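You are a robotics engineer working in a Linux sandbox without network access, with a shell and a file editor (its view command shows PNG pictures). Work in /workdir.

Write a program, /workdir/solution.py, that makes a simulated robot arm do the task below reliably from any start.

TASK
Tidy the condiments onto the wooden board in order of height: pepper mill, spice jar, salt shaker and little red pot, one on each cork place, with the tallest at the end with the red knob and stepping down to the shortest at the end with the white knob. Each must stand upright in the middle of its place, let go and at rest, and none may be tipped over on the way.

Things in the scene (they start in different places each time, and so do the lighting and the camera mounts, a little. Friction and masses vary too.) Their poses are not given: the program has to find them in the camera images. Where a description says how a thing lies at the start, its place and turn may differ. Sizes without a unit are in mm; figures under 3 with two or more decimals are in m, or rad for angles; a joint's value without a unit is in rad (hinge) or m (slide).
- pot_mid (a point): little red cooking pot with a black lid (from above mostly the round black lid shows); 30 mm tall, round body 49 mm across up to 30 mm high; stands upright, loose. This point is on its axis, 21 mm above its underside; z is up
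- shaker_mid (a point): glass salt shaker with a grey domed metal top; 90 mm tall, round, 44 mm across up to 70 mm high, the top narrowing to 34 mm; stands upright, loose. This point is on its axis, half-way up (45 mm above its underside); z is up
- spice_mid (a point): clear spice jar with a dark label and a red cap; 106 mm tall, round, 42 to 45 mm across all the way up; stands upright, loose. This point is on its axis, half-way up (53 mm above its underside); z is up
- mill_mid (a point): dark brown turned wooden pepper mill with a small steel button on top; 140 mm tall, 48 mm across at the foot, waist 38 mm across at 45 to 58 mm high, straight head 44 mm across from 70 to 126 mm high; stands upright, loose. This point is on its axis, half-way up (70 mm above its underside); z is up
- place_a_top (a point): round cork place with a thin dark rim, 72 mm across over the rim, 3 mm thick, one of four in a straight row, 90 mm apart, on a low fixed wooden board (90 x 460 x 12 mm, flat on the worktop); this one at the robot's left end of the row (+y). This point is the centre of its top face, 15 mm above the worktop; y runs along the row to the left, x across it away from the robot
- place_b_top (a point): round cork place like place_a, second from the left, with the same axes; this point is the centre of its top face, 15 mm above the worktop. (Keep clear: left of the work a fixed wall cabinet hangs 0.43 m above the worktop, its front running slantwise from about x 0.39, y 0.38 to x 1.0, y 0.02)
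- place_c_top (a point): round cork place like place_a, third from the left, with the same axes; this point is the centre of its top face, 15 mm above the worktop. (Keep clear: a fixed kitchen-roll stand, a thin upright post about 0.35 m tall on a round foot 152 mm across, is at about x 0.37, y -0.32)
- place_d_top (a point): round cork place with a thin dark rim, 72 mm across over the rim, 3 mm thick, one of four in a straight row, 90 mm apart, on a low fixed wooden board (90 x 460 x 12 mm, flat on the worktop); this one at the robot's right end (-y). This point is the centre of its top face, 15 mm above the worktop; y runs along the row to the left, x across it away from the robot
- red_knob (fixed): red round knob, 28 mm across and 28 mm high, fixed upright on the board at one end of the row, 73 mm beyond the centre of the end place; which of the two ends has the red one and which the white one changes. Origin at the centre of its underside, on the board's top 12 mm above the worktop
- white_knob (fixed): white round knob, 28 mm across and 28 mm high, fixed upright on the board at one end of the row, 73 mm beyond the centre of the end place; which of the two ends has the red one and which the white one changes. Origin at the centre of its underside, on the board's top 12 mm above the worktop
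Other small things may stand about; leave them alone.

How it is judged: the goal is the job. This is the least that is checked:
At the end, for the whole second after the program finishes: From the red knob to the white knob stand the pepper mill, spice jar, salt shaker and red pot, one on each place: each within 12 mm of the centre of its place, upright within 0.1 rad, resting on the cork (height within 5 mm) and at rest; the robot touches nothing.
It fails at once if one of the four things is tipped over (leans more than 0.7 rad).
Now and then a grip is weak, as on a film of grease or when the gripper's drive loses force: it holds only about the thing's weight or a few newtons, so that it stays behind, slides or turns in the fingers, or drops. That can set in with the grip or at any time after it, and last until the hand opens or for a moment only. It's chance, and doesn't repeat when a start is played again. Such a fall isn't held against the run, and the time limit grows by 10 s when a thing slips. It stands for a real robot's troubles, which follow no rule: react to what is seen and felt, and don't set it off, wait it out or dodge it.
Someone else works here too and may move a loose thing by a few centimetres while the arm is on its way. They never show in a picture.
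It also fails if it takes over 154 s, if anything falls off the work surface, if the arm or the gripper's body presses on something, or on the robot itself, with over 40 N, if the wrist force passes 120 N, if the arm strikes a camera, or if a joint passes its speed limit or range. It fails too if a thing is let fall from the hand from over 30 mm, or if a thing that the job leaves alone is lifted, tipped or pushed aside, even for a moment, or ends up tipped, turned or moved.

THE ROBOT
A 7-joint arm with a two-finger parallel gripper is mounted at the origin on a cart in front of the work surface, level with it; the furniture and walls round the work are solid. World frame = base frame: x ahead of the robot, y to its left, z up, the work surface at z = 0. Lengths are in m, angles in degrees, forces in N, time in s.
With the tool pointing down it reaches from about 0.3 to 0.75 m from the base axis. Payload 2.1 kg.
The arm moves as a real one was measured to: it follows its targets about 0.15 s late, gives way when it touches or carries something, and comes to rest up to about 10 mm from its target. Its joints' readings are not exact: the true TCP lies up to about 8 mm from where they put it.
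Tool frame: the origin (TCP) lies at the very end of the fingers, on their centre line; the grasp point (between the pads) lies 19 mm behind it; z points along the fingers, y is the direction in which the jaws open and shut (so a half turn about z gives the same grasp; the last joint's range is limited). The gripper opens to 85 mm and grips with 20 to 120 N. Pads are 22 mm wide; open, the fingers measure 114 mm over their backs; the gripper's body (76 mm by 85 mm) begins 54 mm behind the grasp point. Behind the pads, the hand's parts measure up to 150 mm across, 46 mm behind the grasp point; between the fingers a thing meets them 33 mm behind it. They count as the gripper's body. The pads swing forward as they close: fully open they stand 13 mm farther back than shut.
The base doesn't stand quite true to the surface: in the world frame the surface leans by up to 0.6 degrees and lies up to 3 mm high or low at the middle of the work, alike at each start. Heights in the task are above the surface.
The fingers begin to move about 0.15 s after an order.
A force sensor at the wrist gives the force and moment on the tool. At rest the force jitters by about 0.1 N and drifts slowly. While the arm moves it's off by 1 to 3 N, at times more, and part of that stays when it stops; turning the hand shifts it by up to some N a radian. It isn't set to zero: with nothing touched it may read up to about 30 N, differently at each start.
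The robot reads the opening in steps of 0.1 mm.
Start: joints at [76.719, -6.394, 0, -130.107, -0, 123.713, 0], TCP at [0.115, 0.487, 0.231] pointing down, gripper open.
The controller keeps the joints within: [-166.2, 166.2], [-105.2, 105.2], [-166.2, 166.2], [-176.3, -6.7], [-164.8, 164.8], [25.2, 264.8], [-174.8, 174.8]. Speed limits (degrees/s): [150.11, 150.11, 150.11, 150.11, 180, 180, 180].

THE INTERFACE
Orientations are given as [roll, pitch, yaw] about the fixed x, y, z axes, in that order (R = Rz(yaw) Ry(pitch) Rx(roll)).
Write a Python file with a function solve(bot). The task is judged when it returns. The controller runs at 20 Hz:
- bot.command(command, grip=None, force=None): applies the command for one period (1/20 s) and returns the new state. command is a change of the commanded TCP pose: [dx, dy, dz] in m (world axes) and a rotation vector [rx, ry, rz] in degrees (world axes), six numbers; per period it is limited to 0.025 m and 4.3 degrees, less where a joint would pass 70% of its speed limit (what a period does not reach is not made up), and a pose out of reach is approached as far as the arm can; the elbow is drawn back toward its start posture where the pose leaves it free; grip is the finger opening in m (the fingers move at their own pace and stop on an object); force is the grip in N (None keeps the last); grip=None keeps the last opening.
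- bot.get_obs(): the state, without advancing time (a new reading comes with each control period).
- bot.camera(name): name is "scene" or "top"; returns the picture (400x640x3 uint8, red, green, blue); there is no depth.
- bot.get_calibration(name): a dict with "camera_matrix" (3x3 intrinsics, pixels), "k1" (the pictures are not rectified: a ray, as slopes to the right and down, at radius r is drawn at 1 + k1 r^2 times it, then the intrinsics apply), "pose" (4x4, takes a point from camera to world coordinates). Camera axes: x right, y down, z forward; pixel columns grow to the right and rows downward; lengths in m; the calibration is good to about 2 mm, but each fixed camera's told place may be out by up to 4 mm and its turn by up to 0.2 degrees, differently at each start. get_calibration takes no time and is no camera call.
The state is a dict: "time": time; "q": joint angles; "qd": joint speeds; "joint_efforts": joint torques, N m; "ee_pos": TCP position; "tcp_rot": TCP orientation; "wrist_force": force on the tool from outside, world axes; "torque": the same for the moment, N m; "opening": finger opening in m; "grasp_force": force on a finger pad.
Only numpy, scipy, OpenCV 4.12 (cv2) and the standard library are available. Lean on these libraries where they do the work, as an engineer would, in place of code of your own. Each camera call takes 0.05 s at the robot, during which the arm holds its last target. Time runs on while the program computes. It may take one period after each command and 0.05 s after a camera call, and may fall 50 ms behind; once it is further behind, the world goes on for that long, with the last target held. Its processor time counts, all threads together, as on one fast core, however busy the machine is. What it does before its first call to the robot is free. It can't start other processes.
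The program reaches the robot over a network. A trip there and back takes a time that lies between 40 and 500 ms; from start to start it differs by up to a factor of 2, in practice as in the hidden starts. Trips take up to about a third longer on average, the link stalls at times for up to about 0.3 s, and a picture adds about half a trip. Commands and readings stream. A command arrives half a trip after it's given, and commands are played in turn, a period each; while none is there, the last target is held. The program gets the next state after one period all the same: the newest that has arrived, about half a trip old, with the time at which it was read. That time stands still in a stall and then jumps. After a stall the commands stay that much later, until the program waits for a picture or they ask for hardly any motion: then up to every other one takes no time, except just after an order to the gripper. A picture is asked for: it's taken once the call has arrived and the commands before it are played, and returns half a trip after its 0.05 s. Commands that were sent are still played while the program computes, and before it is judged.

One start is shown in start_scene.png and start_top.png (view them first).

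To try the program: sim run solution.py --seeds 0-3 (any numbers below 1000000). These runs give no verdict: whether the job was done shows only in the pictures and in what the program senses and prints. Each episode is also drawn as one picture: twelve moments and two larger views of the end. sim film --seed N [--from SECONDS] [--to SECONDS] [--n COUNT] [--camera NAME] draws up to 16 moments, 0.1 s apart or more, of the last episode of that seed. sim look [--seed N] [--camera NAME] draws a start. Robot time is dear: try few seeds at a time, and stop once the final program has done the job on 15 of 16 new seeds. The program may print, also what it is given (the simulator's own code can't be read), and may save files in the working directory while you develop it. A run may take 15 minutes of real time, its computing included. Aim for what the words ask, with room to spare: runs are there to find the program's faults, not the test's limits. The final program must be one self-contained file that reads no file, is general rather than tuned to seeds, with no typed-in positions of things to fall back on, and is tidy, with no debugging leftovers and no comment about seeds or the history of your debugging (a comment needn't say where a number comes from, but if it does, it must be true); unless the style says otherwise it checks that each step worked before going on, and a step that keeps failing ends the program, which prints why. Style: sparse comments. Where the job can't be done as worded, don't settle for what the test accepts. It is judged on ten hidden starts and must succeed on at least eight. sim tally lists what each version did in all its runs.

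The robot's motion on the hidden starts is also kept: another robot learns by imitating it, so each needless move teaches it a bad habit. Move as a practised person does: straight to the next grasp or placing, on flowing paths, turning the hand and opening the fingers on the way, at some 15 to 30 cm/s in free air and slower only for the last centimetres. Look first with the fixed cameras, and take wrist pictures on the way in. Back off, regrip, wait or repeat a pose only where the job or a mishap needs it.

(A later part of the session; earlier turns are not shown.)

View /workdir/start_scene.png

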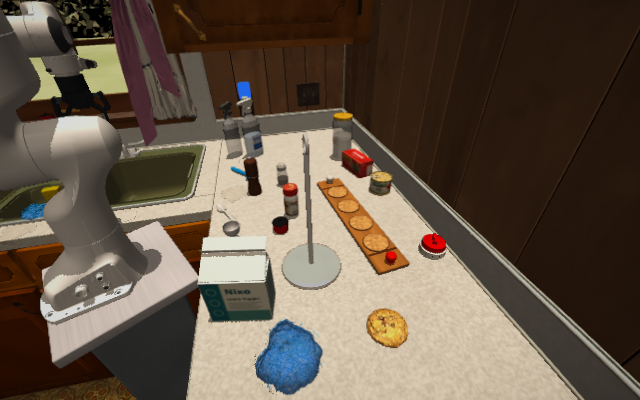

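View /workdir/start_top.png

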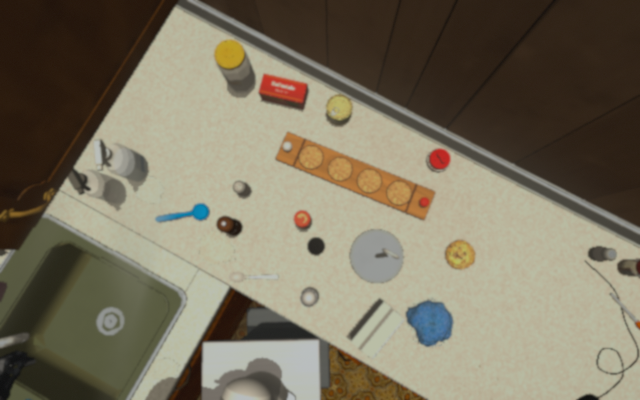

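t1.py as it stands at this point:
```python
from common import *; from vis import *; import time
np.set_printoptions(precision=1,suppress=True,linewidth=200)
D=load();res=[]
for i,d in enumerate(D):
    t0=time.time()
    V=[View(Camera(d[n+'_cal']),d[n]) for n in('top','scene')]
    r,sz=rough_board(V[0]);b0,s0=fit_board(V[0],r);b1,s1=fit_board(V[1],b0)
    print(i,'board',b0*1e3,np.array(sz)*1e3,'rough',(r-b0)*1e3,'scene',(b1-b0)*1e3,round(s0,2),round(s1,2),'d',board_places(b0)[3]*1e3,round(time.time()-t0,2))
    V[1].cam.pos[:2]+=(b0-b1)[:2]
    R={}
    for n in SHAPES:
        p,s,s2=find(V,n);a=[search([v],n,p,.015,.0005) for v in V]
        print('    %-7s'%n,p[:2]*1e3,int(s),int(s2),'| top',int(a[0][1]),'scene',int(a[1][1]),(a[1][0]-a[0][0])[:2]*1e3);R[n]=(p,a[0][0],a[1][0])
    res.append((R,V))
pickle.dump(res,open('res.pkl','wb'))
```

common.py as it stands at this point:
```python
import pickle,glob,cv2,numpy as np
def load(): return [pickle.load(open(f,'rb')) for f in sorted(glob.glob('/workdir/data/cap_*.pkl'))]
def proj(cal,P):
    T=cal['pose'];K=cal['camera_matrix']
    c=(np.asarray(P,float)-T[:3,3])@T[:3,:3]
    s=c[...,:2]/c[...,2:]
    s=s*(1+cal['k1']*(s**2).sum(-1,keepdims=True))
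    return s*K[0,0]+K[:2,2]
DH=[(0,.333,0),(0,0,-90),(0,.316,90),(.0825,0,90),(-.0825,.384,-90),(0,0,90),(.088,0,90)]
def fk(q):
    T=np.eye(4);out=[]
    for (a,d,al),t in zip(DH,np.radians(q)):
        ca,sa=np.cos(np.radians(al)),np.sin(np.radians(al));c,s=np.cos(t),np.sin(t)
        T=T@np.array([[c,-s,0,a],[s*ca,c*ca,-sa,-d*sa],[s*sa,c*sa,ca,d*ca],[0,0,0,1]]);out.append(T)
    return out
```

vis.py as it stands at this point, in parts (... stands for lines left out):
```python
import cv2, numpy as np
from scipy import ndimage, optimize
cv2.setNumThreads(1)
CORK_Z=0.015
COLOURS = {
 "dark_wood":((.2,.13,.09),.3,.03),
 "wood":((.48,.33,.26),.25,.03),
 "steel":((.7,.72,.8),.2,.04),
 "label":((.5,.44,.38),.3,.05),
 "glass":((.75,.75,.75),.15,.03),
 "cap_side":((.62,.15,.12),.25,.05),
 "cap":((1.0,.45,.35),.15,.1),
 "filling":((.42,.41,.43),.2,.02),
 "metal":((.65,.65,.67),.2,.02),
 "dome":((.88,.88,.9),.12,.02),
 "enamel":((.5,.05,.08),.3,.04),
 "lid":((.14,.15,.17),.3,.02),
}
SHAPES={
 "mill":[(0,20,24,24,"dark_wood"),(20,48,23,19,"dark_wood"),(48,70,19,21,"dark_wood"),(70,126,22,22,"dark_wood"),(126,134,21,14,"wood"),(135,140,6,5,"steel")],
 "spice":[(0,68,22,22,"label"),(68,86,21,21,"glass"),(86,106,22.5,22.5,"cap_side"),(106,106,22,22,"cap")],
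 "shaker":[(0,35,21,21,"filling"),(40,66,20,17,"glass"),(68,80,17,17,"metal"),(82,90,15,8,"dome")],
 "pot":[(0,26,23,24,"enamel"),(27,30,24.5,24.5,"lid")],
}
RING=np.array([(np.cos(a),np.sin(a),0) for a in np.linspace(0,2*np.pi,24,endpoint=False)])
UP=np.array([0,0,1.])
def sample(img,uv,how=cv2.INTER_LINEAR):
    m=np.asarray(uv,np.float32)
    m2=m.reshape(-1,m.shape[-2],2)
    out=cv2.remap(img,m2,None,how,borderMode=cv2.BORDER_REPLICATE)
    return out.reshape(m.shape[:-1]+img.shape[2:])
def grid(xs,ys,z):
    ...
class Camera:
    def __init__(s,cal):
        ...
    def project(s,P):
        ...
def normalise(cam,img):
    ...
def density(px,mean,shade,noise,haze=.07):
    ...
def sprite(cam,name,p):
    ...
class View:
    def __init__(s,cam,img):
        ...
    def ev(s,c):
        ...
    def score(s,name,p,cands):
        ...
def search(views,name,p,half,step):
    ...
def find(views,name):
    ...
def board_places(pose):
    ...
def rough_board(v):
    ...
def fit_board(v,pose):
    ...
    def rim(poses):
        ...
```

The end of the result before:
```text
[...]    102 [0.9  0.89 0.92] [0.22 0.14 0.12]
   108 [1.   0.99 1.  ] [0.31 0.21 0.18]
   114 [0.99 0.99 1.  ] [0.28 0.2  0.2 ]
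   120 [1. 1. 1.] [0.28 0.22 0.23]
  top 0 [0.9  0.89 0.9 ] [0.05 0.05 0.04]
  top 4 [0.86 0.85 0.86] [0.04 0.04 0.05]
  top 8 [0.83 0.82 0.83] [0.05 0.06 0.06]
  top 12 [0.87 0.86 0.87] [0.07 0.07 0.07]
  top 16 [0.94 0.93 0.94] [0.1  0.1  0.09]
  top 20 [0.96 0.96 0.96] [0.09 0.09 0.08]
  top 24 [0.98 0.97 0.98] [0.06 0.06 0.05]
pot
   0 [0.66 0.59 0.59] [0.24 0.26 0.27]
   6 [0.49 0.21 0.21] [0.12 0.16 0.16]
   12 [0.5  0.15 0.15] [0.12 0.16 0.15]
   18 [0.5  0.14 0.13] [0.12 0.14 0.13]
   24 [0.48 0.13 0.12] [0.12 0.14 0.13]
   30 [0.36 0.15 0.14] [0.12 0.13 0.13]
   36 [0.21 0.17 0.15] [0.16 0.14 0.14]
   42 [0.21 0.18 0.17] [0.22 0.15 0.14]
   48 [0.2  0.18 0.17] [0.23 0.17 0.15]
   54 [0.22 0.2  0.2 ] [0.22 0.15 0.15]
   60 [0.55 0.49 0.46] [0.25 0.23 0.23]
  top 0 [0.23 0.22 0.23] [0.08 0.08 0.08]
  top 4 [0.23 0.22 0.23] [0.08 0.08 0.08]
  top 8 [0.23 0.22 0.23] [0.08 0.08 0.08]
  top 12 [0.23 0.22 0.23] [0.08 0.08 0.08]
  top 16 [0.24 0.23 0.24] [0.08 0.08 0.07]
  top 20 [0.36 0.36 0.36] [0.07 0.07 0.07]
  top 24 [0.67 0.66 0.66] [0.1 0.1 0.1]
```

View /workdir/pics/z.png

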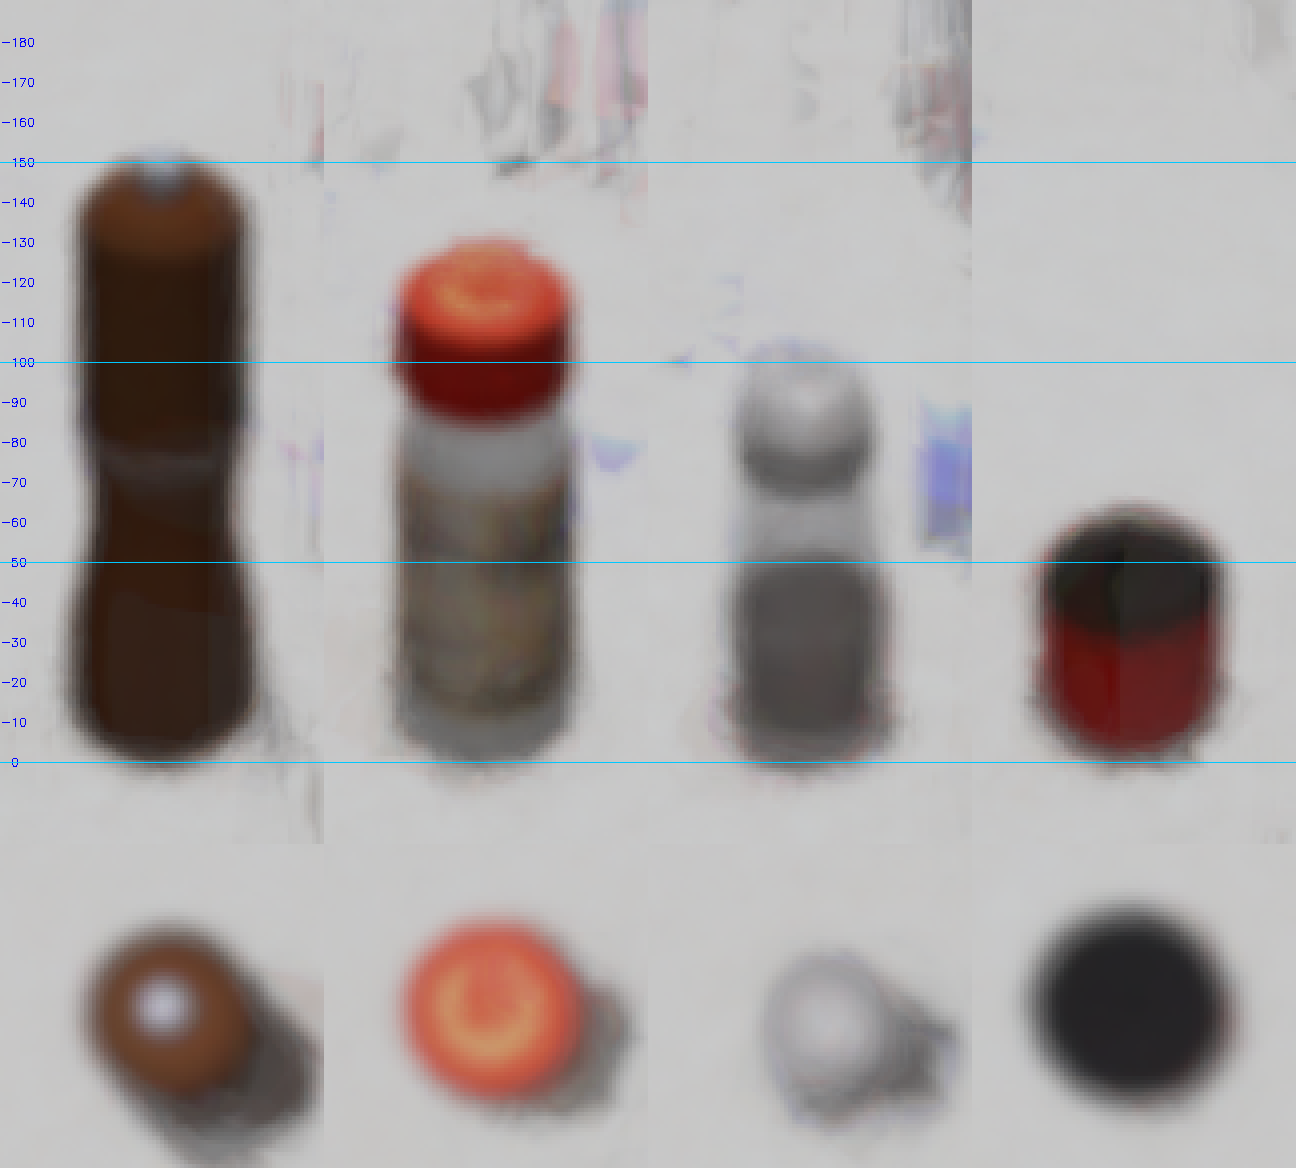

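```bash
cd /workdir; python3 - <<'E'
s=open('vis.py').read()
a=s.index('COLOURS = {');b=s.index('RING=')
s=s[:a]+'''COLOURS = {
 "dark_wood":((.25,.15,.10),.25,.025),
 "wood":((.47,.29,.19),.2,.025),
 "steel":((.75,.73,.77),.2,.04),
 "label":((.48,.43,.38),.27,.04),
 "glass":((.70,.70,.70),.15,.025),
 "cap_side":((.48,.09,.06),.2,.04),
 "cap":((1.0,.48,.35),.08,.07),
 "filling":((.38,.35,.35),.18,.02),
 "metal":((.55,.54,.54),.2,.02),
 "dome":((.85,.84,.86),.1,.02),
 "enamel":((.47,.07,.07),.2,.03),
 "lid":((.15,.14,.14),.3,.02),
}
SHAPES={
 "mill":[(0,20,24,24,"dark_wood"),(20,48,23,19,"dark_wood"),(48,70,19,21,"dark_wood"),(70,126,22,22,"dark_wood"),(126,134,21,14,"wood"),(135,140,6,5,"steel")],
 "spice":[(0,68,22,22,"label"),(68,86,21,21,"glass"),(86,106,22.5,22.5,"cap_side"),(106,106,22,22,"cap")],
 "shaker":[(0,42,21,21,"glass"),(2,28,19,19,"filling"),(52,64,19,17,"glass"),(66,78,17,17,"metal"),(79,88,16,8,"dome")],
 "pot":[(0,29,23,24,"enamel"),(30,30,24.5,24.5,"lid")],
}
'''+s[b:]
s=s.replace("haze=.07","haze=.1")
open('vis.py','w').write(s)
E
python3 t1.py | grep -E "shaker|pot" | sort -s -k1,1
cat vis.py > explore.py; cat >> explore.py <<'E'
import pickle,time
from scipy.spatial.transform import Rotation as Rot
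def solve(bot):
    L={'log':[],'pics':[]}
    try: run(bot,L)
    finally:
        f='/workdir/data/ex_%d.pkl'%time.time_ns();pickle.dump(L,open(f,'wb'));print(f)
def run(bot,L):
    cal={n:bot.get_calibration(n) for n in('top','scene')};L['cal']=cal
    cams={n:Camera(cal[n]) for n in cal}
    o=bot.get_obs();S=dict(p=o['ee_pos'].copy(),R=Rot.from_euler('xyz',o['tcp_rot'],degrees=True),o=o)
    def look(tag):
        V=[]
        for n in cams:
            im=bot.camera(n);L['pics'].append((tag,n,im,bot.get_obs()));V.append(View(cams[n],im))
        return V
    def step(p,R,tag,**k):
        S['o']=bot.command(np.r_[p-S['p'],(R*S['R'].inv()).as_rotvec(degrees=True)],**k);S['p']=p.copy();S['R']=R
        L['log'].append((tag,p.copy(),R.as_matrix(),S['o']))
    def move(p,R,T,tag,**k):
        p0,R0=S['p'],S['R'];rv=(R*R0.inv()).as_rotvec();n=int(T*20)
        for i in range(1,n+1):
            t=i/n;s=t**3*(10-15*t+6*t*t);step(p0+(p-p0)*s,Rot.from_rotvec(rv*s)*R0,tag,**k)
    def wait(T,tag,**k): move(S['p'],S['R'],T,tag,**k)
    V=look('start');r,_=rough_board(V[0]);b0,_=fit_board(V[0],r);b1,_=fit_board(V[1],b0)
    cams['top'].pos[:2]-=(b0-b1)[:2]/2;cams['scene'].pos[:2]+=(b0-b1)[:2]/2;b=(b0+b1)/2
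    P=board_places(b);d=(P[0]-P[3])/.27
    k=sample(V[0].img,cams['top'].project(np.array([P[0]+d*.073,P[3]-d*.073])+UP*.02))
    if k[0,1]>k[1,1]:P=P[::-1]
    pos={n:find(V,n)[0] for n in SHAPES};print(pos,P);L['pos']=dict(pos);L['P']=P
    R=Rot.from_euler('xyz',[np.pi,0,b[2]+np.pi/2])
    move(np.array([.33,.2,.23]),R,2,'go')
    for n,pl,gz,h in zip(SHAPES,P,(.097,.067,.045,.012),(.14,.106,.09,.03)):
        if n=='pot' and pl[1]<-.28: R=Rot.from_rotvec(np.radians(-15)*np.array([np.cos(b[2]),np.sin(b[2]),0]))*R
        V=look(n+'_far');q,s=search(V[:1],n,pos[n],.05,.001);print(n,'far',(q-pos[n]).round(4),s)
        p=pos[n]
        move(np.r_[p[:2],.19],R,1.6,n+'_over');move(np.r_[p[:2],h+.03],R,.8,n+'_hover');wait(.4,n+'_hover')
        V=look(n+'_hover');q,s=search(V[1:],n,p,.05,.001);print(n,'hover',(q-p).round(4),s)
        if np.linalg.norm(q-p)>.012: p=q;move(np.r_[p[:2],h+.03],R,.6,n+'_hover');wait(.4,n+'_hover')
        e=S['p']-S['o']['ee_pos']
        move(np.r_[p[:2],gz]+e,R,1,n+'_down');wait(.4,n+'_down');look(n+'_down')
        wait(1.2,n+'_close',grip=0,force=40);g=S['o']['ee_pos'].copy();look(n+'_grip')
        move(S['p']+UP*.14,R,1,n+'_lift');move(pl+UP*(gz+.125),R,1.6,n+'_carry');move(pl+UP*(gz+.02),R,1,n+'_lower');wait(.5,n+'_lower')
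        look(n+'_place');e=S['p']-S['o']['ee_pos'];move(S['p']+e*[1,1,0],R,.4,n+'_fix');wait(.4,n+'_fix');f0=S['o']['wrist_force'][2]
        for i in range(50):
            step(S['p']-UP*.001,R,n+'_touch')
            if S['o']['wrist_force'][2]-f0>4:break
        wait(.4,n+'_touched');look(n+'_touched');wait(.8,n+'_open',grip=.085)
        move(np.r_[S['p'][:2],.2],R,1,n+'_up')
    move(np.array([.4,.1,.25]),R,1.6,'end');look('end')
E
sim run explore.py --seeds 0-2
```

```text
    pot     [ 487.5 -164.5] 1282 438 | top 864 scene 421 [1.5 2.5]
    pot     [ 399.  -186.5] 2341 565 | top 987 scene 1385 [1.5 3. ]
    pot     [604.    7.5] 1105 195 | top 889 scene 263 [3.  7.5]
    pot     [457.5  64. ] 1743 115 | top 892 scene 864 [2.5 2.5]
    pot     [459.   34.5] 1686 421 | top 1036 scene 680 [-1.   4.5]
    pot     [517.   41.5] 829 301 | top 105 scene 771 [4. 6.]
    pot     [440.  -69.5] 1375 430 | top 851 scene 524 [-1.5  2. ]
    pot     [475.5 -56.5] 797 385 | top 896 scene 153 [ 8.  19.5]
    pot     [408.5 106. ] 1700 193 | top 1014 scene 707 [1. 4.]
    pot     [432. -52.] 627 196 | top 79 scene 559 [2.5 5. ]
    pot     [475.5 -58. ] 1042 267 | top 895 scene 169 [4.5 7.5]
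    pot     [500.5 -30.5] 1560 -69 | top 911 scene 686 [3.5 5.5]
    pot     [540.5  35. ] 846 136 | top 843 scene 3 [-0.5  4. ]
    pot     [ 411.5 -135.5] 1515 168 | top 178 scene 1330 [-1.5  2. ]
    pot     [469.  74.] 1394 -66 | top 928 scene 500 [2.  5.5]
    pot     [423.5 -45. ] 1130 203 | top 39 scene 1101 [2.5 4. ]
    pot     [560.5  15.5] 829 142 | top 135 scene 754 [5.  6.5]
    pot     [427.  87.] 1727 266 | top 1004 scene 813 [3.5 8. ]
    pot     [ 467. -166.] 1606 419 | top 756 scene 849 [1.5 2.5]
    pot     [ 440. -172.] 1476 -255 | top 237 scene 1242 [2.5 1. ]
    shaker  [584.5  57. ] 836 108 | top 353 scene 477 [-1.  -0.5]
    shaker  [612.  33.] 889 108 | top 354 scene 538 [1. 3.]
    shaker  [429.5 101.5] 842 674 | top 313 scene 538 [1.  3.5]
    shaker  [579.5  48.5] 693 14 | top 334 scene 361 [0.5 2. ]
    shaker  [494.5 -57.5] 888 507 | top 364 scene 524 [-2.  1.]
    shaker  [436.5 -20. ] 1017 692 | top 284 scene 736 [1.5 0. ]
    shaker  [ 418.5 -137.5] 1354 294 | top 297 scene 1088 [-3.  -2.5]
    shaker  [457.  34.] 1085 473 | top 368 scene 733 [ 0.  -2.5]
    shaker  [ 444.  -183.5] 1174 558 | top 321 scene 872 [-3.  1.]
    shaker  [617.   55.5] 654 414 | top 274 scene 384 [-2.5  1.5]
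    shaker  [586.5 -27.5] 1023 382 | top 358 scene 685 [-0.5  3. ]
    shaker  [409.5 127. ] 875 180 | top 366 scene 534 [ 0.5 -4.5]
    shaker  [413. 121.] 697 610 | top 77 scene 652 [-5.5 -4.5]
    shaker  [426.    3.5] 1036 287 | top 266 scene 773 [-1.  -2.5]
    shaker  [ 430.  -102.5] 650 31 | top -58 scene 711 [1.5 0. ]
    shaker  [428.5 114.5] 1088 270 | top 376 scene 730 [ 2.  -0.5]
    shaker  [ 452.5 -155.5] 1129 60 | top 272 scene 854 [0. 2.]
    shaker  [ 408.5 -161.5] 1172 373 | top 247 scene 918 [-1.   1.5]
    shaker  [430. 103.] 955 506 | top 325 scene 633 [-0.5 -1.5]
    shaker  [552.  -38.5] 758 -131 | top 255 scene 513 [-2. -3.]
seed 0: ran (71.58 s, 0.32 s of it while the program computed)
  peaks (forces smoothed over 0.04 s; joint_speed as a share of its limit): {'wrist_N': 7.63, 'joint_speed': 0.44}
  printed:
    {'mill': array([ 0.4795, -0.1285,  0.    ]), 'spice': array([ 0.384 , -0.1735,  0.    ]), 'shaker': array([0.4285, 0.1015, 0.    ]), 'pot': array([0.6035, 0.007 , 0.    ])} [[ 0.56479004 -0.33700801  0.015     ]
     [ 0.6006754  -0.25447171  0.015     ]
     [ 0.63656076 -0.17193541  0.015     ]
     [ 0.67244612 -0.08939911  0.015     ]]
    mill far [-0.001 -0.001  0.   ] 907.1711
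    mill hover [0.001 0.002 0.   ] 2140.4353
    spice far [0.048 0.046 0.   ] -560.4391
    spice hover [0.    0.001 0.   ] 930.164
    shaker far [ 0.    -0.001  0.   ] 320.86728
    shaker hover [0.001 0.003 0.   ] 458.6312
    pot far [-0.004 -0.01   0.   ] 67.87596
    pot hover [0.003 0.005 0.   ] 645.3691
    /workdir/data/ex_1799215550568813280.pkl
seed 1: ran (68.6 s, 0.32 s of it while the program computed)
  peaks (forces smoothed over 0.04 s; joint_speed as a share of its limit): {'wrist_N': 7.27, 'joint_speed': 0.4}
  printed:
    {'mill': array([0.464, 0.025, 0.   ]), 'spice': array([ 0.432 , -0.1175,  0.    ]), 'shaker': array([0.586, 0.054, 0.   ]), 'pot': array([ 0.489, -0.167,  0.   ])} [[ 0.53432778 -0.37125936  0.015     ]
     [ 0.5721247  -0.28958077  0.015     ]
     [ 0.60992163 -0.20790217  0.015     ]
     [ 0.64771856 -0.12622358  0.015     ]]
    mill far [-0.001 -0.001  0.   ] 1140.5627
    mill hover [-0.001  0.     0.   ] 2960.6536
    spice far [0.002 0.001 0.   ] 456.09354
    spice hover [-0.001 -0.001  0.   ] 1220.1311
    shaker far [0.001 0.    0.   ] 357.05063
    shaker hover [-0.001  0.001  0.   ] 508.19568
    pot far [-0.001 -0.001  0.   ] 944.21466
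    pot hover [0.001 0.001 0.   ] 498.12128
    /workdir/data/ex_1799215546936188725.pkl
seed 2: ran (74.28 s, 0.33 s of it while the program computed)
  peaks (forces smoothed over 0.04 s; joint_speed as a share of its limit): {'wrist_N': 9.28, 'joint_speed': 0.43}; upsets: ['mill was moved 19 mm at 4.7 s']
  printed:
    {'mill': array([ 0.495 , -0.0175,  0.    ]), 'spice': array([0.4355, 0.0585, 0.    ]), 'shaker': array([0.608, 0.033, 0.   ]), 'pot': array([ 0.395 , -0.1865,  0.    ])} [[ 0.64626291 -0.18509242  0.015     ]
     [ 0.59619021 -0.25987694  0.015     ]
     [ 0.54611752 -0.33466146  0.015     ]
     [ 0.49604482 -0.40944599  0.015     ]]
    mill far [-0.001  0.     0.   ] 1069.9435
    mill hover [ 0.017 -0.01   0.   ] 2801.0696
    spice far [-0.004  0.004  0.   ] -56.217316
    spice hover [ 0.    -0.001  0.   ] 1247.578
    shaker far [ 0.    -0.001  0.   ] 367.27496
    shaker hover [0.001 0.002 0.   ] 544.17523
    pot far [-0.005 -0.018  0.   ] -487.02316
    pot hover [0.    0.001 0.   ] 1380.5146
    /workdir/data/ex_1799215579254952019.pkl
seed 0 drawn, picture: /workdir/pics/film_23_0.png
seed 1 drawn, picture: /workdir/pics/film_23_1.png
seed 2 drawn, picture: /workdir/pics/film_23_2.png
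3 run
```

View /workdir/pics/film_23_0.png

```bash
cd /workdir; python3 -c "import matplotlib" ; cat > a1.py <<'E'
from common import *
from scipy.spatial.transform import Rotation as Rot
np.set_printoptions(precision=1,suppress=True,linewidth=220)
for f in sorted(glob.glob('data/ex_*'))[:3]:
    L=pickle.load(open(f,'rb'));lg=L['log'];print(f)
    for i,(tag,p,R,o) in enumerate(lg):
        if i+1==len(lg) or lg[i+1][0]!=tag:
            er=(Rot.from_euler('xyz',o['tcp_rot'],degrees=True)*Rot.from_matrix(R).inv()).as_rotvec(degrees=True)
            print('%-15s %.2f'%(tag,o['time']),p*1e3,'e',(o['ee_pos']-p)*1e3,er,'F',o['wrist_force'],'op %.1f %.0f'%(o['opening']*1e3,o['grasp_force']),o['q'].round())
E
python3 a1.py | head -110
```

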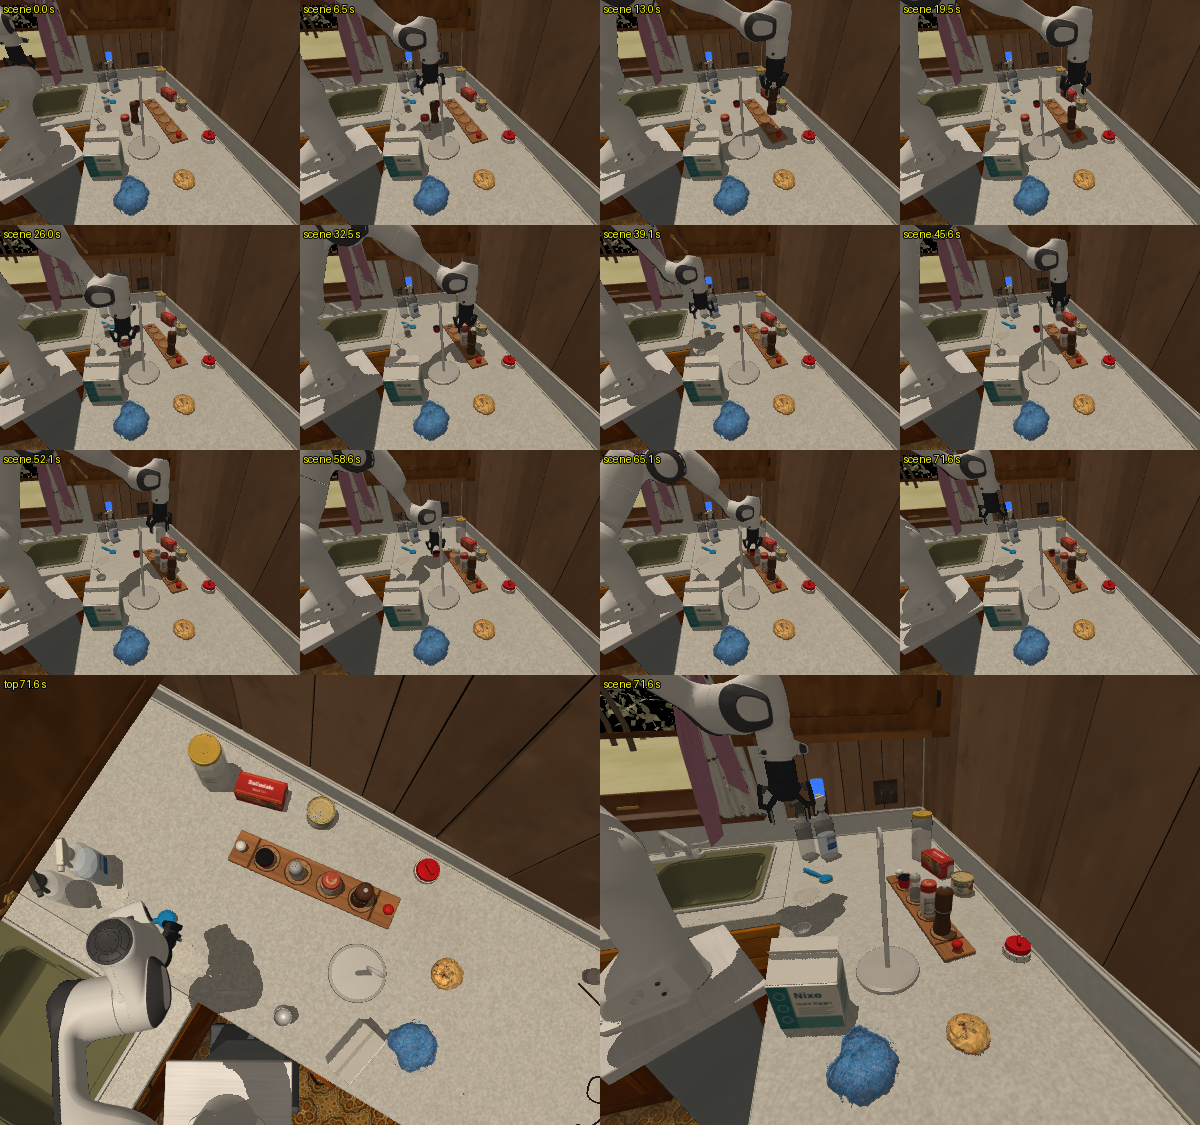

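```text
data/ex_1799215546936188725.pkl
go              2.54 [330. 200. 230.] e [-1.8 10.  -2.2] [ 0.6  0.4 -0.8] F [ 1.  -7.1 -3. ] op 85.4 0 [  51.  -27.  -18. -149.   -9.  123.  -25.]
mill_over       4.51 [464.  25. 190.] e [-10.2   2.1   2.2] [-0.6  0.4 -0.6] F [ 1.2 -7.  -2.9] op 85.4 0 [  30.  -12.  -26. -141.   -8.  130.  -55.]
mill_hover      5.70 [464.  25. 170.] e [-4.  -1.6  1.5] [-0.8  1.  -0.4] F [ 0.8 -7.1 -3.1] op 85.4 0 [  22.   -8.  -18. -141.   -4.  132.  -58.]
mill_down       7.45 [468.   26.6  95.5] e [-4.4 -1.6 -0.6] [-0.8  1.  -0.3] F [ 0.9 -7.1 -2.9] op 85.4 0 [  15.    2.  -12. -143.   -1.  144.  -61.]
mill_close      8.98 [468.   26.6  95.5] e [-2.9 -1.3  0. ] [-0.7  0.8 -0.4] F [ 0.8 -7.4 -1. ] op 43.5 40 [  11.    2.   -8. -143.   -1.  144.  -61.]
mill_lift       10.32 [468.   26.6 235.5] e [  5.6   3.4 -11. ] [ 0.7 -1.2 -0.3] F [ 1.5 -7.9 -3.2] op 43.5 40 [   9.  -11.   -6. -137.   -1.  127.  -61.]
mill_carry      11.92 [ 534.3 -371.3  237. ] e [-8.4  7.4 -3.4] [-1.8 -0.7 -1. ] F [ 1.1 -8.1 -4.9] op 43.5 40 [ -17.   16.  -19. -102.    5.  119. -102.]
mill_lower      13.43 [ 534.3 -371.3  132. ] e [-3.6  3.2 -4.8] [ 0.5  1.3 -0.4] F [ 1.  -7.2 -5.3] op 43.5 40 [ -26.   26.  -10. -102.    5.  127. -103.]
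mill_fix        14.56 [ 537.9 -374.4  132. ] e [-3.2  6.1 -3.2] [ 1.   0.5 -0.3] F [ 0.7 -6.9 -5.5] op 43.5 40 [ -28.   26.   -7. -102.    5.  127. -103.]
mill_touch      15.86 [ 537.9 -374.4  106. ] e [-3.2  6.   5.3] [1.3 0.7 0.4] F [ 0.3 -6.5 -1.4] op 43.5 40 [ -31.   28.   -5. -102.    4.  128. -103.]
mill_touched    16.26 [ 537.9 -374.4  106. ] e [-3.2  6.2  5.1] [1.3 0.7 0.5] F [-0.1 -6.1  1.7] op 43.5 40 [ -31.   28.   -4. -102.    3.  128. -103.]
mill_open       17.44 [ 537.9 -374.4  106. ] e [-2.7  5.5  1.3] [1.2 0.6 0.5] F [ 0.9 -7.  -3. ] op 85.0 0 [ -32.   28.   -3. -102.    3.  129. -102.]
mill_up         18.45 [ 537.9 -374.4  200. ] e [ 5.9  0.4 -7.2] [-0.  -1.4  0.6] F [ 0.6 -6.7 -2. ] op 85.0 0 [ -32.   22.   -3.  -99.    2.  122. -102.]
spice_over      20.38 [ 432.  -117.5  190. ] e [ 2.4 -5.2 -1.9] [0.6 2.1 1.2] F [ 0.9 -6.6 -3.1] op 85.0 0 [ -23.  -10.    7. -140.    1.  128.  -83.]
spice_hover     21.58 [ 432.  -117.5  136. ] e [-4.   1.8 -1.1] [0.7 1.  0.7] F [ 0.9 -7.  -3.1] op 85.0 0 [ -21.   -6.    6. -146.    1.  138.  -82.]
spice_down      23.32 [ 436.  -119.3   68.1] e [-4.4  3.5  0. ] [1.1 0.7 0.4] F [ 0.9 -7.1 -3. ] op 85.0 0 [ -19.    4.    4. -147.    1.  149.  -82.]
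spice_close     24.85 [ 436.  -119.3   68.1] e [-2.7  2.8  1.1] [0.9 0.5 0.4] F [ 1.  -7.1 -4. ] op 43.6 41 [ -18.    4.    3. -147.    1.  149.  -82.]
spice_lift      26.19 [ 436.  -119.3  208.1] e [  6.7  -0.4 -10.2] [ 0.1 -1.3  0.6] F [ 0.9 -7.1 -2.5] op 43.6 41 [ -18.  -12.    2. -142.    1.  131.  -82.]
spice_carry     27.79 [ 572.1 -289.6  207. ] e [-11.8  13.   -1.9] [-1.1 -1.4 -0.8] F [ 0.6 -7.8 -3.5] op 43.6 41 [ -22.   15.   -4. -108.    1.  124.  -91.]
spice_lower     29.28 [ 572.1 -289.6  102. ] e [-4.2  1.4 -2.4] [-0.1  1.4 -0.5] F [ 1. -7. -4.] op 43.6 41 [ -24.   27.   -3. -106.    1.  131.  -92.]
spice_fix       30.52 [ 576.4 -290.9  102. ] e [-5.6  3.1 -0.5] [-0.   1.  -0.5] F [ 0.9 -7.  -4.2] op 43.6 41 [ -24.   27.   -2. -105.    1.  131.  -92.]
spice_touch     31.63 [ 576.4 -290.9   80. ] e [-5.7  3.5  5.8] [ 0.3  1.2 -0.5] F [-1.  -6.7  2.8] op 43.6 41 [ -25.   28.   -2. -105.    1.  132.  -92.]
spice_touched   32.03 [ 576.4 -290.9   80. ] e [-5.6  3.4  5.9] [ 0.3  1.2 -0.5] F [-0.5 -6.7  0.6] op 43.6 41 [ -25.   28.   -2. -105.    1.  132.  -92.]
spice_open      33.16 [ 576.4 -290.9   80. ] e [-4.9  3.5  1.3] [ 0.3  1.1 -0.5] F [ 0.8 -7.1 -3. ] op 85.0 0 [ -25.   29.   -2. -105.    1.  133.  -92.]
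spice_up        34.16 [ 576.4 -290.9  200. ] e [ 5.5 -0.3 -7.8] [-0.4 -1.2 -0.5] F [ 0.4 -7.1 -2.1] op 85.0 0 [ -25.   20.   -2. -101.    1.  123.  -92.]
shaker_over     36.08 [586.  54. 190.] e [-2.9 -1.5 -1. ] [1.2 1.4 1. ] F [ 1.  -6.1 -3.3] op 85.0 0 [  -5.   12.   10. -114.   -1.  124.  -61.]
shaker_hover    37.28 [586.  54. 120.] e [-4.   2.4 -2.3] [1.  1.2 0.5] F [ 0.8 -7.1 -3.1] op 85.0 0 [  -2.   17.    7. -118.   -1.  134.  -60.]
shaker_down     39.02 [590.   51.6  47.3] e [-5.6  1.7  0.8] [0.8 1.  0.2] F [ 0.8 -7.  -3. ] op 85.0 0 [   1.   25.    4. -118.   -1.  142.  -60.]
shaker_close    40.56 [590.   51.6  47.3] e [-3.9  1.1  1.6] [0.3 0.7 0.3] F [-0.2 -6.7  0.3] op 35.1 40 [   2.   25.    3. -118.   -1.  142.  -60.]
shaker_lift     41.96 [590.   51.6 187.3] e [  6.2  -1.2 -10.5] [-0.4 -1.4  0.3] F [ 0.6 -7.1 -2.3] op 35.1 39 [   3.   13.    3. -115.   -1.  129.  -60.]
shaker_carry    43.56 [ 609.9 -207.9  185. ] e [-4.1  2.3 -1.4] [-1.3 -0.8 -0.8] F [ 0.1 -7.6 -4.2] op 35.1 39 [ -13.   19.   -6. -105.    1.  125.  -84.]
shaker_lower    45.06 [ 609.9 -207.9   80. ] e [-5.  -0.1 -2.8] [-0.6  1.4 -0.3] F [ 0.9 -7.2 -4.2] op 35.1 39 [ -15.   29.   -4. -105.    1.  133.  -84.]
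shaker_fix      46.21 [ 614.9 -207.8   80. ] e [-6.   1.7 -0.4] [-0.3  1.  -0.2] F [ 0.7 -7.2 -4.4] op 35.1 39 [ -16.   29.   -3. -105.    1.  133.  -84.]
shaker_touch    47.31 [ 614.9 -207.8   58. ] e [-6.9  2.9  5.6] [ 0.1  1.2 -0.3] F [-1.5 -6.2  6.5] op 35.1 41 [ -16.   31.   -2. -105.    1.  134.  -84.]
shaker_touched  47.71 [ 614.9 -207.8   58. ] e [-6.8  2.9  5.6] [ 0.2  1.2 -0.3] F [-0.3 -7.   0.7] op 35.1 40 [ -17.   31.   -2. -105.    1.  134.  -84.]
shaker_open     48.85 [ 614.9 -207.8   58. ] e [-6.   3.2  1.5] [ 0.3  1.  -0.3] F [ 0.9 -7.1 -2.9] op 85.0 0 [ -17.   31.   -2. -105.    1.  135.  -84.]
shaker_up       49.85 [ 614.9 -207.8  200. ] e [ 6.   1.  -8.2] [-0.  -1.5 -0.3] F [ 1.2 -7.1 -1.5] op 85.0 0 [ -17.   21.   -2. -101.    1.  123.  -84.]
pot_over        51.79 [ 489. -167.  190.] e [ 4.1  2.8 -2.3] [ 1.5  1.5 -0.5] F [ 0.5 -6.3 -3.2] op 85.0 0 [ -17.    1.   -2. -127.    1.  127.  -84.]
pot_hover       52.99 [ 489. -167.   60.] e [-1.1  2.8 -3.3] [ 0.5  0.7 -0.5] F [ 1.1 -6.9 -2.7] op 85.0 0 [ -17.   14.   -1. -134.    1.  147.  -84.]
pot_down        54.73 [ 490.1 -169.8   15.3] e [-5.   3.6  1.8] [ 0.4  0.8 -0.8] F [ 0.9 -7.1 -3.1] op 85.0 0 [ -18.   19.   -1. -134.    1.  152.  -84.]
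pot_close       56.26 [ 490.1 -169.8   15.3] e [-3.8  3.3  2.4] [ 0.4  0.7 -0.8] F [ 0.8 -7.  -2.1] op 45.4 41 [ -18.   19.   -1. -134.    1.  152.  -84.]
pot_lift        57.58 [ 490.1 -169.8  155.3] e [  8.2   1.4 -10.4] [ 0.2 -1.5 -0.7] F [ 0.5 -7.1 -2.1] op 45.4 41 [ -18.    4.   -1. -132.    1.  137.  -84.]
pot_carry       59.18 [ 647.7 -126.2  152. ] e [-5.7  3.  -0.4] [ 0.9 -1.6  0.6] F [ 1.9 -6.9 -3.6] op 45.4 41 [ -13.   23.    2. -103.    0.  128.  -77.]
pot_lower       60.68 [ 647.7 -126.2   47. ] e [-4.4  4.6 -1.5] [1.5 0.8 0.4] F [ 0.8 -7.1 -3.6] op 45.4 41 [ -13.   34.    2. -102.    0.  135.  -77.]
pot_fix         61.83 [ 652.1 -130.8   47. ] e [-5.6  4.1  1.7] [1.2 0.4 0.2] F [ 1.  -7.  -3.6] op 45.4 41 [ -13.   34.    2. -101.    0.  135.  -77.]
pot_touch       62.73 [ 652.1 -130.8   29. ] e [-7.9  4.6  6.5] [1.2 0.9 0.2] F [-0.4 -5.2  2.8] op 45.4 42 [ -13.   36.    1. -101.    0.  136.  -77.]
pot_touched     63.12 [ 652.1 -130.8   29. ] e [-7.6  4.8  6.5] [1.2 0.8 0.2] F [ 0.1 -6.7  0.8] op 45.4 41 [ -13.   36.    1. -101.    0.  136.  -77.]
pot_open        64.27 [ 652.1 -130.8   29. ] e [-6.7  4.1  2.3] [1.1 0.8 0.2] F [ 0.9 -7.2 -3. ] op 85.0 0 [ -12.   36.    1. -101.    0.  136.  -77.]
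pot_up          65.27 [ 652.1 -130.8  200. ] e [ 5.9  1.2 -8.6] [ 0.4 -1.6  0.4] F [ 1.  -7.2 -1.1] op 85.0 0 [-12.  23.   1. -97.   0. 122. -77.]
end             66.87 [400. 100. 250.] e [ 8.  -5.5 -1.4] [-0.9  1.   1.5] F [-0.4 -6.6 -3. ] op 85.0 0 [   3.  -21.   10. -142.    3.  120.  -56.]
data/ex_1799215550568813280.pkl
go              2.64 [330. 200. 230.] e [-1.7 10.  -2.3] [ 0.6  0.4 -0.8] F [  4.5   6.9 -12.3] op 85.4 0 [  51.  -27.  -18. -149.   -9.  123.  -26.]
mill_over       4.66 [ 479.5 -128.5  190. ] e [-14.2  11.4   4.4] [-0.1  0.  -0.9] F [  5.    6.  -12.4] op 85.4 0 [  23.   -9.  -37. -137.   -7.  129.  -75.]
mill_hover      5.86 [ 479.5 -128.5  170. ] e [-4.7  0.2  1.3] [-0.5  1.2 -0.4] F [  4.1   7.3 -12.2] op 85.4 0 [  11.   -2.  -26. -135.   -2.  131.  -79.]
mill_down       7.67 [ 484.2 -128.7   95.7] e [-5.1  0.4 -0.8] [-0.5  1.3 -0.4] F [  4.1   7.3 -12.2] op 85.4 0 [   1.    7.  -15. -137.    2.  142.  -82.]
mill_close      9.31 [ 484.2 -128.7   95.7] e [-3.4  1.2 -1. ] [ 0.1  1.  -0.5] F [ 2.8  6.8 -8.8] op 43.2 40 [  -4.    7.  -10. -137.    2.  143.  -82.]
mill_lift       10.79 [ 484.2 -128.7  235.7] e [  7.5   2.9 -17.5] [ 0.9 -1.5  0.4] F [  2.7   6.1 -12.1] op 43.2 41 [  -7.   -5.   -8. -131.    1.  127.  -82.]
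mill_carry      12.38 [ 564.8 -337.   237. ] e [-7.8  6.1 -3.4] [-1.7 -0.7 -0.8] F [  4.1   7.  -14.5] op 43.2 41 [-22.  18. -10. -99.   2. 118. -98.]
mill_lower      13.89 [ 564.8 -337.   132. ] e [-4.3  1.9 -4. ] [ 0.   1.5 -0.4] F [  4.1   7.2 -14.2] op 43.2 41 [ -26.   27.   -6. -101.    2.  126.  -98.]
mill_fix        15.11 [ 569.1 -338.9  132. ] e [-5.2  4.6 -2.1] [ 0.4  0.9 -0.4] F [  4.1   7.3 -14.1] op 43.2 41 [ -27.   27.   -4. -100.    2.  126.  -98.]
mill_touch      16.40 [ 569.1 -338.9  106. ] e [-4.   5.4  5.3] [ 1.   0.9 -0.4] F [ 3.2  8.3 -5.8] op 43.2 41 [ -28.   29.   -3. -100.    2.  128.  -98.]
mill_touched    16.81 [ 569.1 -338.9  106. ] e [-3.8  5.6  5.3] [ 1.   0.9 -0.4] F [ 3.2  8.1 -8.6] op 43.2 41 [ -28.   29.   -3. -100.    2.  128.  -98.]
mill_open       18.09 [ 569.1 -338.9  106. ] e [-3.1  5.2  1.3] [ 1.   0.7 -0.3] F [  4.    7.3 -12. ] op 85.0 0 [ -29.   29.   -2. -100.    2.  128.  -98.]
mill_up         19.09 [ 569.1 -338.9  200. ] e [  6.3   0.5 -10.6] [-0.  -1.4 -0. ] F [  3.7   6.9 -11.7] op 85.0 0 [-29.  23.  -2. -97.   2. 122. -98.]
spice_over      21.10 [ 384.  -173.5  190. ] e [ 7.  -4.5 -1.7] [1.7 2.  0.7] F [  4.2   7.8 -12.1] op 85.0 0 [ -27.  -13.    2. -144.    1.  128.  -93.]
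spice_hover     22.15 [ 384.  -173.5  136. ] e [-4.6  2.7 -1.2] [1.1 0.9 0.5] F [  4.2   7.3 -12.9] op 85.0 0 [ -27.  -10.    2. -150.    1.  139.  -93.]
spice_down      24.30 [ 388.6 -176.2   68.2] e [-4.3  4.1  0.3] [1.1 0.6 0.4] F [  4.3   7.2 -12.1] op 85.0 0 [ -26.    0.    2. -152.    1.  151.  -93.]
spice_close     26.03 [ 388.6 -176.2   68.2] e [-2.8  3.5  1.3] [1.  0.4 0.4] F [  4.1   7.3 -12.9] op 43.6 41 [ -26.    0.    2. -151.    1.  151.  -93.]
spice_lift      27.46 [ 388.6 -176.2  208.2] e [  7.   -0.5 -61. ] [ 0.4 -0.8  0.5] F [  3.9   7.6 -14.5] op 43.6 41 [ -26.  -10.    1. -148.    1.  139.  -93.]
spice_carry     29.06 [ 600.7 -254.5  207. ] e [-37.1  17.8   0.8] [ 0.4 -2.3  0.6] F [  4.3   7.6 -11.9] op 43.6 41 [ -25.   12.    1. -111.    1.  125.  -91.]
spice_lower     30.56 [ 600.7 -254.5  102. ] e [-2.4  5.6 -2.5] [1.8 0.6 0.5] F [  4.1   7.2 -13. ] op 43.6 41 [ -24.   28.    1. -103.    1.  130.  -91.]
spice_fix       31.81 [ 603.1 -260.   102. ] e [-4.4  5.9 -0.5] [1.4 0.3 0.2] F [  4.1   7.5 -12.9] op 43.6 41 [ -24.   28.    1. -103.    1.  130.  -91.]
spice_touch     32.99 [ 603.1 -260.    78. ] e [-4.8  6.1  9.3] [1.6 0.6 0.1] F [ 2.4  8.6 -3.4] op 43.6 42 [ -24.   30.    1. -103.    1.  131.  -91.]
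spice_touched   33.41 [ 603.1 -260.    78. ] e [-4.7  6.1  9.2] [1.6 0.6 0.1] F [ 2.9  8.2 -5.6] op 43.6 41 [ -24.   30.    1. -103.    1.  131.  -91.]
spice_open      34.62 [ 603.1 -260.    78. ] e [-3.8  5.7  0.4] [1.5 0.5 0.1] F [  4.1   7.3 -12. ] op 85.0 0 [ -24.   31.    1. -103.    1.  132.  -91.]
spice_up        35.62 [ 603.1 -260.   200. ] e [  6.7   1.6 -10.9] [ 0.6 -1.7  0.3] F [  4.4   7.3 -10.4] op 85.0 0 [-24.  22.   1. -99.   1. 122. -91.]
shaker_over     37.63 [428.5 101.5 190. ] e [ 3.8 -9.  -1.3] [-0.8  1.9  1.8] F [  2.9   8.2 -12.6] op 85.0 0 [  -3.  -12.   15. -142.    3.  129.  -59.]
shaker_hover    38.83 [428.5 101.5 120. ] e [-4.4  0.8 -1.7] [0.6 1.2 0.4] F [  4.2   7.4 -12.1] op 85.0 0 [   2.   -5.   12. -148.    3.  141.  -56.]
shaker_down     40.66 [432.9 100.7  46.7] e [-4.8  0.3  0.6] [0.5 1.  0.4] F [  4.3   7.2 -12. ] op 85.0 0 [   6.    6.    7. -148.   -0.  153.  -54.]
shaker_close    42.28 [432.9 100.7  46.7] e [-3.6 -0.2  1.1] [0.3 0.8 0.4] F [  4.2   7.3 -13.4] op 34.8 39 [   8.    6.    5. -148.   -0.  153.  -54.]
shaker_lift     43.72 [432.9 100.7 186.7] e [  8.9  -0.8 -16.2] [-0.4 -1.3  0.6] F [  3.9   7.  -12. ] op 34.8 39 [   9.  -10.    4. -144.   -0.  136.  -54.]
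shaker_carry    45.31 [ 636.6 -171.9  185. ] e [-20.2  15.   -0.3] [-1.5 -1.7 -0.9] F [  4.8   7.1 -14. ] op 34.8 39 [  -5.   18.  -10. -107.    2.  126.  -81.]
shaker_lower    46.82 [ 636.6 -171.9   80. ] e [-4.9  0.1 -3. ] [-0.5  1.4 -0.4] F [  4.    7.3 -13.3] op 34.8 39 [ -10.   31.   -6. -102.    3.  132.  -83.]
shaker_fix      48.15 [ 641.5 -172.1   80. ] e [-5.6  2.7 -0.6] [ 0.1  0.8 -0.4] F [  4.1   7.1 -13.4] op 34.8 39 [ -11.   31.   -4. -101.    3.  132.  -83.]
shaker_touch    49.20 [ 641.5 -172.1   59. ] e [-6.6  4.3  6.1] [ 0.7  1.  -0.4] F [ 2.3  8.9 -5. ] op 34.8 41 [ -12.   33.   -3. -101.    3.  133.  -83.]
shaker_touched  49.59 [ 641.5 -172.1   59. ] e [-6.5  4.3  6. ] [ 0.7  1.  -0.3] F [ 3.1  7.9 -7.7] op 34.8 40 [ -12.   33.   -3. -101.    3.  133.  -83.]
shaker_open     50.73 [ 641.5 -172.1   59. ] e [-5.9  3.9  1.3] [ 0.6  0.9 -0.1] F [  4.1   7.3 -12. ] op 85.0 0 [ -13.   33.   -2. -101.    2.  133.  -83.]
shaker_up       51.82 [ 641.5 -172.1  200. ] e [  9.    1.  -32.8] [ 0.2 -1.6  0.2] F [  4.4   6.2 -10.9] op 85.0 0 [-13.  25.  -2. -97.   2. 124. -83.]
pot_over        53.93 [603.5   7.  190. ] e [ 2.1 -0.8 -2.6] [1.2 1.6 0.8] F [  4.1   7.8 -12.2] op 85.0 0 [  -4.   15.    4. -109.    0.  123.  -67.]
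pot_hover       55.13 [603.5   7.   60. ] e [-2.   3.3 -3.4] [1.2 0.8 0.5] F [  4.4   7.  -12.1] op 85.0 0 [  -3.   25.    3. -115.   -0.  140.  -66.]
pot_down        56.96 [605.5   3.7  15.4] e [-6.2  2.3  1.8] [0.9 0.9 0.2] F [  4.    7.3 -11.9] op 85.0 0 [  -2.   30.    2. -115.   -0.  144.  -66.]
pot_close       58.58 [605.5   3.7  15.4] e [-5.1  1.9  2.3] [0.7 0.8 0.2] F [  3.9   7.5 -10.5] op 45.6 41 [  -1.   30.    2. -115.   -0.  144.  -66.]
pot_lift        60.00 [605.5   3.7 155.4] e [  7.5   0.8 -13. ] [ 0.3 -1.4  0.4] F [  4.3   7.4 -11.5] op 45.6 41 [  -1.   18.    2. -113.   -0.  132.  -66.]
pot_carry       61.59 [672.4 -89.4 152. ] e [-5.   1.8 -0.1] [-1.  -1.1 -0.6] F [  4.3   7.1 -12.8] op 45.6 41 [ -6.  27.  -2. -98.  -0. 126. -73.]
pot_lower       63.10 [672.4 -89.4  47. ] e [-5.4 -1.1 -1.4] [-1.   1.2 -0.3] F [  4.    7.5 -12.6] op 45.6 41 [ -6.  37.  -2. -97.  -0. 133. -73.]
pot_fix         64.33 [677.8 -88.3  47. ] e [-6.7 -0.9  1.7] [-0.9  0.7 -0.2] F [  3.9   7.2 -12.6] op 45.6 41 [ -6.  37.  -1. -96.  -0. 133. -73.]
pot_touch       65.53 [677.8 -88.3  23. ] e [-8.7 -0.9 10.7] [-0.9  1.2 -0.2] F [ 3.3  7.2 -7.8] op 45.6 41 [ -6.  39.  -1. -96.  -0. 134. -73.]
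pot_touched     65.93 [677.8 -88.3  23. ] e [-8.8 -1.  10.5] [-0.8  1.2 -0.3] F [ 2.7  7.1 -4.6] op 45.6 42 [ -6.  39.  -1. -96.  -0. 134. -73.]
pot_open        67.14 [677.8 -88.3  23. ] e [-6.8 -0.7  1.8] [-0.8  1.  -0.2] F [  4.3   7.3 -12. ] op 85.0 0 [ -6.  40.  -1. -96.  -0. 135. -73.]
pot_up          68.14 [677.8 -88.3 200. ] e [  6.6  -2.  -16.5] [-1.  -1.5 -0.4] F [  4.    6.6 -10.1] op 85.0 0 [ -6.  27.  -1. -92.  -0. 121. -73.]
end             69.74 [400. 100. 250.] e [10.7 -7.1 -1.3] [-1.   1.9  1.5] F [  3.4   7.3 -12.3] op 85.0 0 [   5.  -20.    8. -141.    2.  119.  -57.]
data/ex_1799215579254952019.pkl
go              2.67 [330. 200. 230.] e [-2.4 10.8 -2.3] [ 0.6  0.4 -0.4] F [ -0.6  -3.1 -10.7] op 85.4 0 [  50.  -27.  -17. -150.   -9.  123.  -16.]
mill_over       4.75 [495.  -17.5 190. ] e [-15.4   7.2   3.8] [-0.5  0.2 -0.8] F [  0.5  -3.5 -10.4] op 85.4 0 [  28.   -8.  -29. -137.   -5.  129.  -52.]
mill_hover      7.44 [512.  -27.5 170. ] e [-5.7 -0.9  0.4] [-0.8  0.6 -0.4] F [ -0.4  -2.9 -10.5] op 85.4 0 [  12.   -0.  -15. -132.   -1.  132.  -58.]
mill_down       8.84 [517.7 -26.6  96.6] e [-4.7 -1.3 -0.5] [-0.8  1.1 -0.4] F [ -0.4  -3.1 -10.3] op 85.4 0 [   6.    9.   -9. -133.    1.  141.  -59.]
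mill_close      10.52 [517.7 -26.6  96.6] e [-3.4 -0.4 -0.3] [-0.4  0.9 -0.4] F [-0.2 -3.3 -9.7] op 43.0 34 [   4.    9.   -6. -133.    1.  142.  -59.]
mill_lift       12.11 [517.7 -26.6 236.6] e [  7.1   3.6 -19.8] [ 0.8 -1.4 -0.4] F [ -0.5  -2.8 -11. ] op 43.0 32 [   2.   -2.   -5. -128.    1.  127.  -59.]
mill_carry      13.71 [ 646.3 -185.1  237. ] e [-9.2  3.8 -3. ] [-1.5 -1.2 -0.7] F [ -0.4  -3.7 -12.3] op 43.0 32 [-10.  20.  -7. -96.   1. 117. -72.]
Traceback (most recent call last):
  File "<string>", line 1, in <module>
    import matplotlib
ModuleNotFoundError: No module named 'matplotlib'
```

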